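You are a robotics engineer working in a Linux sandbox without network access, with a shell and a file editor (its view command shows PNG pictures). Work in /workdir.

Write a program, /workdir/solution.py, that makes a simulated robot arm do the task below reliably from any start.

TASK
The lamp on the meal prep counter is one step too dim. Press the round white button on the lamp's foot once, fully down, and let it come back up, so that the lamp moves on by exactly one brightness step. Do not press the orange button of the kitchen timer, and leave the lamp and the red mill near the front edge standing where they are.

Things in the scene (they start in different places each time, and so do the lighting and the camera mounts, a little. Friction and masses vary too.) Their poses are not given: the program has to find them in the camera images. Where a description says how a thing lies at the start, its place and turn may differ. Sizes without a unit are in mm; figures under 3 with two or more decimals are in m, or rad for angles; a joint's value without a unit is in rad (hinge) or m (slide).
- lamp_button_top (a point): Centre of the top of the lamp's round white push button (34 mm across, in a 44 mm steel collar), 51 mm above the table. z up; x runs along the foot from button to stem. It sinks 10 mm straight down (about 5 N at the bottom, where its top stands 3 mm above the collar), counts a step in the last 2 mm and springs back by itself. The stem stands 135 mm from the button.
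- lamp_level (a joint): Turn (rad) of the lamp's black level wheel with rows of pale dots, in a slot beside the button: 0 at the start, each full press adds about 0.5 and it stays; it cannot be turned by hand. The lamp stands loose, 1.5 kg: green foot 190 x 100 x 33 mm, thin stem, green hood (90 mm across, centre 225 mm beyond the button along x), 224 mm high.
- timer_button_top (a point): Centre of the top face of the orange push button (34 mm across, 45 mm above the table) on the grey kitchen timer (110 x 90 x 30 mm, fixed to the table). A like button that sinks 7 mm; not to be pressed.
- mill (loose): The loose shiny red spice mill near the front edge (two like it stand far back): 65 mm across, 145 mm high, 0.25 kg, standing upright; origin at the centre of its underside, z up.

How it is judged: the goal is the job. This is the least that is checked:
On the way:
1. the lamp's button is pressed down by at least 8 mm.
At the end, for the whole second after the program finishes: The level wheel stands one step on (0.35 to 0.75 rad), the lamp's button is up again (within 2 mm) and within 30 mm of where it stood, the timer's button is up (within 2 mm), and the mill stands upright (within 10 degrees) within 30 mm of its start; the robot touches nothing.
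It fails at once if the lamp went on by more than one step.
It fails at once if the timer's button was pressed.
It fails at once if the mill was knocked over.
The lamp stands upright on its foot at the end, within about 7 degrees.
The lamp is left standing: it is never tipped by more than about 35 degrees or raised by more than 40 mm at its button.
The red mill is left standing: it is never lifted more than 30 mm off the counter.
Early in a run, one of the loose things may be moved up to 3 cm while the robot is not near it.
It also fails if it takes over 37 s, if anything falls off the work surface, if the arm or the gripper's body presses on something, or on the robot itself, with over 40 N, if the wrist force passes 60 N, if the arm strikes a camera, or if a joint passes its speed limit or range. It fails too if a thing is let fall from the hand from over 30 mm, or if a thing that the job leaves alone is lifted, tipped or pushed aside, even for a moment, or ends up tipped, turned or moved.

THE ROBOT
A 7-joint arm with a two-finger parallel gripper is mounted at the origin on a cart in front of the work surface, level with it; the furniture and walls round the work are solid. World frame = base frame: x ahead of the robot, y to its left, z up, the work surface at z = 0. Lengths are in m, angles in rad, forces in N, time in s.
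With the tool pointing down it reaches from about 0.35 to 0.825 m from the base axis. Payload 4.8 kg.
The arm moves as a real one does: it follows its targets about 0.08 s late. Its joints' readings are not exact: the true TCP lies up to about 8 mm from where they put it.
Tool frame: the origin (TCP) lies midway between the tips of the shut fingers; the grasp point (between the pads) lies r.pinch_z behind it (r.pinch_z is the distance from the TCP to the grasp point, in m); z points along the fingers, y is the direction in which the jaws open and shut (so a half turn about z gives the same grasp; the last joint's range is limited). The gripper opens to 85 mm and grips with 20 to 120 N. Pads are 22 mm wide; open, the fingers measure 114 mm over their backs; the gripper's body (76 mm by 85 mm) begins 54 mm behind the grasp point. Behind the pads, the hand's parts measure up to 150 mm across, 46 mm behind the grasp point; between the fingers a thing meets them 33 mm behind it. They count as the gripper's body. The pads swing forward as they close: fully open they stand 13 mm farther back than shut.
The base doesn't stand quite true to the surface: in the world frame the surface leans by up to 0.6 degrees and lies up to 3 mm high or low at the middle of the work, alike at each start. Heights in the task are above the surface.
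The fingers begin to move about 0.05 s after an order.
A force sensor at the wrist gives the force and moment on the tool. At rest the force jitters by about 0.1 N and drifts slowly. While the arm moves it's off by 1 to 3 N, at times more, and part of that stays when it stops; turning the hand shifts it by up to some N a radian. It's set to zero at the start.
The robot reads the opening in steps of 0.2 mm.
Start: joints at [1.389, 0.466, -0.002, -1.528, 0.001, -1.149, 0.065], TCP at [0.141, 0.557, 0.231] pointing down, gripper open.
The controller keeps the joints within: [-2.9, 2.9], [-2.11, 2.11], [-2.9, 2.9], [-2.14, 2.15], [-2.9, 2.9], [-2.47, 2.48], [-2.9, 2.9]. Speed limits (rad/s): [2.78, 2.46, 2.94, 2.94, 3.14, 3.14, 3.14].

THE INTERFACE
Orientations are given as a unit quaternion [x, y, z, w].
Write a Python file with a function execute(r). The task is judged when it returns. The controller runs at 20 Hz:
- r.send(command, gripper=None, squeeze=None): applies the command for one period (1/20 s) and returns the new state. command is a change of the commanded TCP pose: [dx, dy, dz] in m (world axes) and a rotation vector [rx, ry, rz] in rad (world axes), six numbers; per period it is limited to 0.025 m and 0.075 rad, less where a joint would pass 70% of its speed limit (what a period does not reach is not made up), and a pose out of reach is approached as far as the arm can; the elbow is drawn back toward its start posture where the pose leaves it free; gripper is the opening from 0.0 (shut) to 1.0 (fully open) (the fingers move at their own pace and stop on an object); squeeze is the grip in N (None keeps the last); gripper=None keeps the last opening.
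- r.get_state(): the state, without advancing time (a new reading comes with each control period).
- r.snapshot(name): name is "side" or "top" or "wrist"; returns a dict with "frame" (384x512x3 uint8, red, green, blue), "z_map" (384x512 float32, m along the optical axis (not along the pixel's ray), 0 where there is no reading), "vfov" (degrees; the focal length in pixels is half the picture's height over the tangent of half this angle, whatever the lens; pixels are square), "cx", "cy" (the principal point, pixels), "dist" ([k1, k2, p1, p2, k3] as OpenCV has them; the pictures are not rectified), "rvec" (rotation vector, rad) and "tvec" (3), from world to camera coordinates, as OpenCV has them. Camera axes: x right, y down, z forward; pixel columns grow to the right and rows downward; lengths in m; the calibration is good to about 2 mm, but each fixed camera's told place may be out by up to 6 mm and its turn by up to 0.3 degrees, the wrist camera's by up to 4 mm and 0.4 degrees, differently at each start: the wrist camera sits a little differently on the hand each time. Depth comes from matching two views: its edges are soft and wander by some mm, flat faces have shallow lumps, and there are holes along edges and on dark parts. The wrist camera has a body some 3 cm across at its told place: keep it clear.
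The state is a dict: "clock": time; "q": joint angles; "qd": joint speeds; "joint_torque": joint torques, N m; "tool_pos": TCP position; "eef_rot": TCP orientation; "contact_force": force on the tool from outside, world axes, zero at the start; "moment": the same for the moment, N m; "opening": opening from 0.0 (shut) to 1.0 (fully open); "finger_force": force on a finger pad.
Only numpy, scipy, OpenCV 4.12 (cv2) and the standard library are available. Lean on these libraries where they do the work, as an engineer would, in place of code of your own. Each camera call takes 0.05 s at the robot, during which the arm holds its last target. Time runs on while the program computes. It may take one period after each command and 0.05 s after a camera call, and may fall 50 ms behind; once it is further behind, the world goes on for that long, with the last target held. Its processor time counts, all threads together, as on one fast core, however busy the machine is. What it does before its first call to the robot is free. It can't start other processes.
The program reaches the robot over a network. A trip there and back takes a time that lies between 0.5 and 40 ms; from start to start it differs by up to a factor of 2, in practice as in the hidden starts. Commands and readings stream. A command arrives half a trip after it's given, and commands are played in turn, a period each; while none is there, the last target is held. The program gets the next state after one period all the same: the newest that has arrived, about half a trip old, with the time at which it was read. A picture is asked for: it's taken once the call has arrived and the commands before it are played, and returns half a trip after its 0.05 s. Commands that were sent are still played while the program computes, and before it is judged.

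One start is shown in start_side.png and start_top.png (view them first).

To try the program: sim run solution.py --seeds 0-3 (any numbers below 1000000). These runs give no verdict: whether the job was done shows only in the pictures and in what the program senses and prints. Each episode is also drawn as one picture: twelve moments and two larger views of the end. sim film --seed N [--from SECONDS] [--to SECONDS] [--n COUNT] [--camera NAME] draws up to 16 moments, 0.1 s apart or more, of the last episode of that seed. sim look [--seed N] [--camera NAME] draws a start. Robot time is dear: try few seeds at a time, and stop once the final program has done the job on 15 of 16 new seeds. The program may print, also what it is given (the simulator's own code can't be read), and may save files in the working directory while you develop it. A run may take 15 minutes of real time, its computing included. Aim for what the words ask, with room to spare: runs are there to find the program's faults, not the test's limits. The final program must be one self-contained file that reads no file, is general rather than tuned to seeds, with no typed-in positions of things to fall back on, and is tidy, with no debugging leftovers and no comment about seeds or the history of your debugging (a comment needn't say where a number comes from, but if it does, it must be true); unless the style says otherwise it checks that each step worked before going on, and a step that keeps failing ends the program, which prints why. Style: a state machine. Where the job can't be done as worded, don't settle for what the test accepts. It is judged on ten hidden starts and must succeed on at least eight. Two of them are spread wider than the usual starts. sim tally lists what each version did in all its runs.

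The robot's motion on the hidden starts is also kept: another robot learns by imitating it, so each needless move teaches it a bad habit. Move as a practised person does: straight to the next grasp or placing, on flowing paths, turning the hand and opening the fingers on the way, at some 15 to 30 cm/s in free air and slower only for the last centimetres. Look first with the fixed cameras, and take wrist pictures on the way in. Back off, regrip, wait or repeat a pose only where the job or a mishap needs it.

View /workdir/start_side.png

View /workdir/start_top.png

```bash
cd /workdir; ls -la; sim --help; sim run --help; sim look --help; nproc
```

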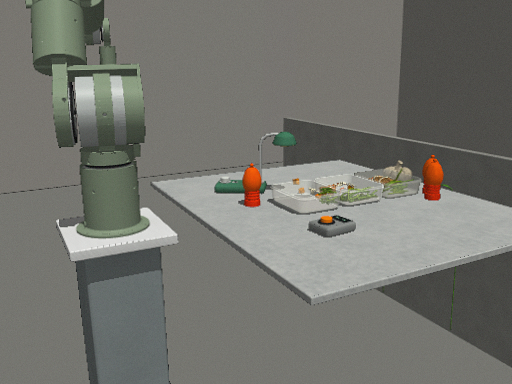

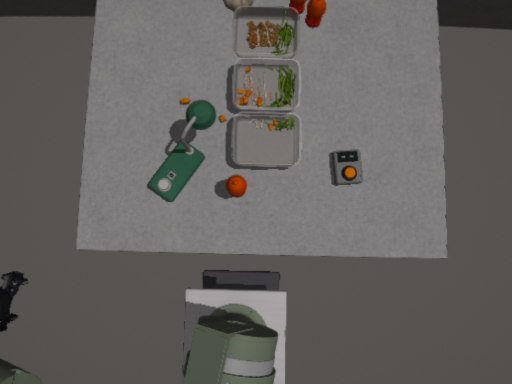

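```text
total 504
drwxr-xr-x  3 agent agent   4096 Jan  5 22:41 .
drwxr-xr-x 23 root  root    4096 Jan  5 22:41 ..
drwxr-xr-x  2 agent agent   4096 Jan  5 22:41 pics
-rw-r--r--  1 agent agent 300996 Jan  1  1970 start_side.png
-rw-r--r--  1 agent agent 199830 Jan  1  1970 start_top.png
usage: sim [-h] {run,look,film,tally} ...

positional arguments:
  {run,look,film,tally}

options:
  -h, --help            show this help message and exit
usage: sim run [-h] [--seeds SEEDS] [--film] program

positional arguments:
  program

options:
  -h, --help     show this help message and exit
  --seeds SEEDS
  --film
usage: sim look [-h] [--seed SEED] [--camera CAMERA]

options:
  -h, --help       show this help message and exit
  --seed SEED
  --camera CAMERA
4
```

```bash
cd /workdir; mkdir -p data; cat > grab.py <<'E'
import numpy as np, pickle, time, os
def execute(r):
    d={n:r.snapshot(n) for n in ("top","side","wrist")}
    d['s']=r.get_state()
    print(d['s'], r.pinch_z)
    for n in ("top","side","wrist"): print(n,{k:v for k,v in d[n].items() if k not in('frame','z_map')})
    f='data/g_%d.pkl'%(int(d['top']['frame'].sum()))
    print(f)
    pickle.dump(d,open(f,'wb'))
E
time sim run grab.py --seeds 0-5; ls data pics; sim look --seed 7 --camera top
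```

```text
seed 0: ran (1.51 s)
  peaks (forces smoothed over 0.04 s; joint_speed as a share of its limit): {'wrist_N': 0.02, 'joint_speed': 0.0}
  printed:
    {'clock': 0.2, 'q': array([ 1.38939198e+00,  4.66228293e-01, -1.52711572e-03, -1.52818888e+00,
            8.60476682e-04, -1.14869677e+00,  6.46002315e-02]), 'qd': array([ 0.0005561 ,  0.00068165, -0.00037253,  0.00042595,  0.00144107,
            0.00079091,  0.00068947]), 'joint_torque': array([ 4.61784858e-01, -7.45198896e+01, -4.48607802e+00,  4.00605264e+01,
           -1.20252287e+00, -2.50467495e-02, -1.74790096e-02]), 'tool_pos': array([0.14085233, 0.55698356, 0.23059016]), 'eef_rot': array([ 7.89037039e-01,  6.14345156e-01, -6.01079599e-04,  4.68235435e-04]), 'contact_force': array([-0.08290475, -0.00604996, -0.08680163]), 'moment': array([-0.00084255,  0.00297787,  0.0056462 ]), 'finger_force': 0.0, 'opening': 1.0001053864168619} 0.0187
    top {'vfov': 47.986078722045875, 'cx': 254.86618018130682, 'cy': 188.56857849202908, 'dist': array([-0.06042275,  0.        ,  0.        ,  0.        ,  0.        ]), 'rvec': array([ 2.15433066, -2.14927713,  0.13506283]), 'tvec': array([-0.0337107 ,  0.48891944,  1.31578123])}
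    side {'vfov': 41.527221053798776, 'cx': 255.72618271807696, 'cy': 193.2231008554743, 'dist': array([-0.05735846,  0.        ,  0.        ,  0.        ,  0.        ]), 'rvec': array([ 1.75502621, -0.44856465,  0.3254134 ]), 'tvec': array([-0.44086934,  0.11083894,  1.52442698])}
    wrist {'vfov': 55.10321772449188, 'cx': 254.06266737591244, 'cy': 191.47603898323916, 'dist': array([0.02473998, 0.        , 0.        , 0.        , 0.        ]), 'rvec': array([-2.78661807,  0.34778508,  0.05631285]), 'tvec': array([-0.01056484,  0.50078352,  0.56841802])}
    data/g_58213038.pkl
seed 1: ran (1.52 s)
  peaks (forces smoothed over 0.04 s; joint_speed as a share of its limit): {'wrist_N': 0.02, 'joint_speed': 0.0}
  printed:
    {'clock': 0.2083, 'q': array([ 1.38939273e+00,  4.66228307e-01, -1.52978041e-03, -1.52818731e+00,
            8.60748578e-04, -1.14870050e+00,  6.45994995e-02]), 'qd': array([ 1.44055846e-03,  1.99425274e-05,  3.69054892e-04,  2.49250868e-04,
            1.77438316e-04, -2.98830907e-05,  1.30115690e-03]), 'joint_torque': array([ 4.31389035e-01, -7.45279256e+01, -4.49710521e+00,  4.01470373e+01,
           -1.20401145e+00, -2.71080687e-02,  1.16172854e-02]), 'tool_pos': array([0.14085314, 0.55698253, 0.23059088]), 'eef_rot': array([ 7.89037347e-01,  6.14344759e-01, -6.01580864e-04,  4.69314137e-04]), 'contact_force': array([-0.03173548,  0.01871767, -0.01708211]), 'moment': array([ 0.00657593, -0.00231501,  0.00086209]), 'finger_force': 0.0, 'opening': 1.0001053864168619} 0.0187
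    top {'vfov': 47.986078722045875, 'cx': 254.86618018130682, 'cy': 188.56857849202908, 'dist': array([-0.06042275,  0.        ,  0.        ,  0.        ,  0.        ]), 'rvec': array([ 2.14559437, -2.18750215,  0.1133519 ]), 'tvec': array([-0.04109259,  0.45665384,  1.32273174])}
    side {'vfov': 41.527221053798776, 'cx': 255.72618271807696, 'cy': 193.2231008554743, 'dist': array([-0.05735846,  0.        ,  0.        ,  0.        ,  0.        ]), 'rvec': array([ 1.78554177, -0.43948157,  0.32672357]), 'tvec': array([-0.44847032,  0.08926352,  1.52273858])}
    wrist {'vfov': 55.10321772449188, 'cx': 254.06266737591244, 'cy': 191.47603898323916, 'dist': array([0.02473998, 0.        , 0.        , 0.        , 0.        ]), 'rvec': array([-2.78661807,  0.34778508,  0.05631285]), 'tvec': array([-0.01056119,  0.50078433,  0.56841638])}
    data/g_56766262.pkl
seed 2: ran (1.52 s)
  peaks (forces smoothed over 0.04 s; joint_speed as a share of its limit): {'wrist_N': 0.02, 'joint_speed': 0.0}
  printed:
    {'clock': 0.2083, 'q': array([ 1.38939396e+00,  4.66233027e-01, -1.52745160e-03, -1.52818736e+00,
            8.61322321e-04, -1.14870004e+00,  6.45997014e-02]), 'qd': array([ 0.00059102,  0.0004583 , -0.00072336,  0.00031041,  0.00212499,
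            0.00135382, -0.00025221]), 'joint_torque': array([ 4.39398753e-01, -7.45262555e+01, -4.49673756e+00,  4.01494410e+01,
           -1.21145794e+00, -1.84244254e-02,  3.74300681e-03]), 'tool_pos': array([0.14085095, 0.55698287, 0.23058797]), 'eef_rot': array([ 7.89036462e-01,  6.14345893e-01, -6.03707426e-04,  4.70159802e-04]), 'contact_force': array([ 0.00393751, -0.00443432, -0.00812128]), 'moment': array([-0.00425946,  0.0010081 ,  0.00385226]), 'finger_force': 0.0, 'opening': 1.0001053864168619} 0.0187
    top {'vfov': 47.986078722045875, 'cx': 254.86618018130682, 'cy': 188.56857849202908, 'dist': array([-0.06042275,  0.        ,  0.        ,  0.        ,  0.        ]), 'rvec': array([ 2.11822467, -2.18285869,  0.12395255]), 'tvec': array([-0.03050921,  0.47448825,  1.34361784])}
    side {'vfov': 41.527221053798776, 'cx': 255.72618271807696, 'cy': 193.2231008554743, 'dist': array([-0.05735846,  0.        ,  0.        ,  0.        ,  0.        ]), 'rvec': array([ 1.75607871, -0.43373882,  0.32078945]), 'tvec': array([-0.44426281,  0.13130792,  1.5234963 ])}
    wrist {'vfov': 55.10321772449188, 'cx': 254.06266737591244, 'cy': 191.47603898323916, 'dist': array([0.02473998, 0.        , 0.        , 0.        , 0.        ]), 'rvec': array([-2.78661807,  0.34778508,  0.05631285]), 'tvec': array([-0.01055265,  0.50078623,  0.56841262])}
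    data/g_58134345.pkl
seed 3: ran (1.5 s)
  peaks (forces smoothed over 0.04 s; joint_speed as a share of its limit): {'wrist_N': 0.02, 'joint_speed': 0.0}
  printed:
    {'clock': 0.1917, 'q': array([ 1.38939307e+00,  4.66228652e-01, -1.52958022e-03, -1.52818587e+00,
            8.60248743e-04, -1.14870040e+00,  6.46014952e-02]), 'qd': array([-2.92504332e-04, -3.70550197e-03, -1.19244926e-03,  8.31145723e-06,
           -4.90202453e-04, -6.76261501e-04, -9.37292353e-05]), 'joint_torque': array([ 4.53133293e-01, -7.45352784e+01, -4.49211620e+00,  3.99935219e+01,
           -1.21389475e+00, -3.40077841e-02,  2.49480601e-03]), 'tool_pos': array([0.14085315, 0.55698336, 0.23059123]), 'eef_rot': array([ 7.89037739e-01,  6.14344256e-01, -6.01007576e-04,  4.69051028e-04]), 'contact_force': array([ 0.12868825,  0.01915001, -0.01313844]), 'moment': array([ 0.00577681, -0.00046404, -0.00617318]), 'finger_force': 0.0, 'opening': 1.0001053864168619} 0.0187
    top {'vfov': 47.986078722045875, 'cx': 254.86618018130682, 'cy': 188.56857849202908, 'dist': array([-0.06042275,  0.        ,  0.        ,  0.        ,  0.        ]), 'rvec': array([ 2.14441052, -2.17251465,  0.11134148]), 'tvec': array([-0.03931067,  0.47034326,  1.34317867])}
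    side {'vfov': 41.527221053798776, 'cx': 255.72618271807696, 'cy': 193.2231008554743, 'dist': array([-0.05735846,  0.        ,  0.        ,  0.        ,  0.        ]), 'rvec': array([ 1.78463493, -0.40581408,  0.36171791]), 'tvec': array([-0.44798294,  0.07685113,  1.53152886])}
    wrist {'vfov': 55.10321772449188, 'cx': 254.06266737591244, 'cy': 191.47603898323916, 'dist': array([0.02473998, 0.        , 0.        , 0.        , 0.        ]), 'rvec': array([-2.78661832,  0.34778504,  0.05631268]), 'tvec': array([-0.01056115,  0.50078531,  0.56841756])}
    data/g_57678429.pkl
seed 4: ran (1.53 s)
  peaks (forces smoothed over 0.04 s; joint_speed as a share of its limit): {'wrist_N': 0.02, 'joint_speed': 0.0}
  printed:
    {'clock': 0.225, 'q': array([ 1.38939276e+00,  4.66229322e-01, -1.52663905e-03, -1.52818612e+00,
            8.60426248e-04, -1.14869687e+00,  6.46008955e-02]), 'qd': array([-0.00081223, -0.00023825, -0.00192944,  0.00148842, -0.0011885 ,
           -0.00033717, -0.00069278]), 'joint_torque': array([ 4.33466043e-01, -7.45358929e+01, -4.49242111e+00,  4.03318532e+01,
           -1.21961089e+00, -3.11714751e-02,  6.89992135e-03]), 'tool_pos': array([0.1408519 , 0.55698506, 0.23059055]), 'eef_rot': array([ 7.89036865e-01,  6.14345380e-01, -6.00526993e-04,  4.67633708e-04]), 'contact_force': array([0.05196073, 0.01746327, 0.04998355]), 'moment': array([ 0.00038823,  0.00202863, -0.00600907]), 'finger_force': 0.0, 'opening': 1.0001053864168619} 0.0187
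    top {'vfov': 47.986078722045875, 'cx': 254.86618018130682, 'cy': 188.56857849202908, 'dist': array([-0.06042275,  0.        ,  0.        ,  0.        ,  0.        ]), 'rvec': array([ 2.1173479 , -2.18820704,  0.14255928]), 'tvec': array([-0.03850477,  0.49397939,  1.30638594])}
    side {'vfov': 41.527221053798776, 'cx': 255.72618271807696, 'cy': 193.2231008554743, 'dist': array([-0.05735846,  0.        ,  0.        ,  0.        ,  0.        ]), 'rvec': array([ 1.77387121, -0.41743866,  0.36079123]), 'tvec': array([-0.45854363,  0.10423768,  1.51962868])}
    wrist {'vfov': 55.10321772449188, 'cx': 254.06266737591244, 'cy': 191.47603898323916, 'dist': array([0.02473998, 0.        , 0.        , 0.        , 0.        ]), 'rvec': array([-2.78661804,  0.3477849 ,  0.05631222]), 'tvec': array([-0.01056295,  0.50078361,  0.56841632])}
    data/g_59513310.pkl
seed 5: ran (1.5 s)
  peaks (forces smoothed over 0.04 s; joint_speed as a share of its limit): {'wrist_N': 0.02, 'joint_speed': 0.0}
  printed:
    {'clock': 0.1917, 'q': array([ 1.38939327e+00,  4.66230346e-01, -1.52766749e-03, -1.52818845e+00,
            8.59732766e-04, -1.14869809e+00,  6.45999383e-02]), 'qd': array([-0.00245296,  0.00191629, -0.00125227,  0.00242302,  0.001043  ,
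           -0.00172743, -0.00035241]), 'joint_torque': array([ 4.36179052e-01, -7.45351432e+01, -4.50056502e+00,  3.99750445e+01,
           -1.23617982e+00, -1.65211639e-02,  1.39518994e-03]), 'tool_pos': array([0.14085207, 0.5569831 , 0.23058922]), 'eef_rot': array([ 7.89036610e-01,  6.14345706e-01, -6.01875376e-04,  4.69564029e-04]), 'contact_force': array([0.11789401, 0.01150302, 0.0208117 ]), 'moment': array([ 0.00207623, -0.00303373,  0.00173996]), 'finger_force': 0.0, 'opening': 1.0001053864168619} 0.0187
    top {'vfov': 47.986078722045875, 'cx': 254.86618018130682, 'cy': 188.56857849202908, 'dist': array([-0.06042275,  0.        ,  0.        ,  0.        ,  0.        ]), 'rvec': array([ 2.12642207, -2.16965086,  0.14414507]), 'tvec': array([-0.03865993,  0.4795285 ,  1.33688862])}
    side {'vfov': 41.527221053798776, 'cx': 255.72618271807696, 'cy': 193.2231008554743, 'dist': array([-0.05735846,  0.        ,  0.        ,  0.        ,  0.        ]), 'rvec': array([ 1.76394907, -0.42306721,  0.30729567]), 'tvec': array([-0.42910442,  0.11181521,  1.53063905])}
    wrist {'vfov': 55.10321772449188, 'cx': 254.06266737591244, 'cy': 191.47603898323916, 'dist': array([0.02473998, 0.        , 0.        , 0.        , 0.        ]), 'rvec': array([-2.78661832,  0.34778504,  0.05631268]), 'tvec': array([-0.01055491,  0.50078613,  0.56841388])}
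    data/g_56661012.pkl
6 run
data:
g_56661012.pkl
g_56766262.pkl
g_57678429.pkl
g_58134345.pkl
g_58213038.pkl
g_59513310.pkl

pics:
picture: /workdir/pics/look_1.png

real	0m12.240s
user	0m0.021s
sys	0m0.008s
```

```bash
cd /workdir; cat > v.py <<'E'
import pickle,glob,cv2,numpy as np
from scipy.spatial.transform import Rotation as R
D=[pickle.load(open(f,'rb')) for f in sorted(glob.glob('data/g_*'))]
im=[d['top']['frame'][...,::-1] for d in D]
cv2.imwrite('m.png',np.vstack([np.hstack(im[:3]),np.hstack(im[3:6])]))
d=D[0]
def dz(z,a,b): return cv2.applyColorMap(np.uint8(np.clip((z-a)/(b-a),0,1)*255),cv2.COLORMAP_JET)
cv2.imwrite('m2.png',np.vstack([np.hstack([dz(d['top']['z_map'],1.1,1.45),d['side']['frame'][...,::-1]]),np.hstack([d['wrist']['frame'][...,::-1],dz(d['wrist']['z_map'],0,1.45)])]))
for n in('top','side','wrist'):
    Rc=R.from_rotvec(d[n]['rvec']); p=-Rc.inv().apply(d[n]['tvec']); print(n,p)
Rt=R.from_quat(d['s']['eef_rot']); print(Rt.as_matrix(),Rt.inv().apply(p-d['s']['tool_pos']),(Rt.inv()*Rc.inv()).as_matrix())
E
python3 v.py; for s in 10 11 12 13 14 15 16 17 18 19 20 21; do sim look --seed $s --camera top; done; python3 -c "
import cv2,numpy as np
im=[cv2.imread('pics/look_%d.png'%i) for i in range(2,14)];print(im[0].shape)
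im=[cv2.resize(i,(512,384))[:300,50:470] for i in im]
cv2.imwrite('m3.png',np.vstack([np.hstack(im[i:i+4]) for i in (0,4,8)]))"
```

View /workdir/m.png

View /workdir/m2.png

View /workdir/m3.png

```text
top [ 0.29029756 -0.05174636  1.38987876]
side [-0.2511409  -1.50692746  0.45341705]
wrist [0.17159544 0.63726421 0.37207772]
[[ 2.45157984e-01  9.69483071e-01 -3.72854122e-04]
 [ 9.69481940e-01 -2.45158267e-01 -1.48052552e-03]
 [-1.52675270e-03  1.48731431e-06 -9.99998835e-01]] [ 0.08515206  0.01012381 -0.14161866] [[-3.48729440e-04 -9.44854743e-01 -3.27489532e-01]
 [ 9.99998393e-01 -9.05337200e-04  1.54717394e-03]
 [-1.75834309e-03 -3.27488466e-01  9.44853540e-01]]
picture: /workdir/pics/look_2.png
picture: /workdir/pics/look_3.png
picture: /workdir/pics/look_4.png
picture: /workdir/pics/look_5.png
picture: /workdir/pics/look_6.png
picture: /workdir/pics/look_7.png
picture: /workdir/pics/look_8.png
picture: /workdir/pics/look_9.png
picture: /workdir/pics/look_10.png
picture: /workdir/pics/look_11.png
picture: /workdir/pics/look_12.png
picture: /workdir/pics/look_13.png
(384, 512, 3)
```

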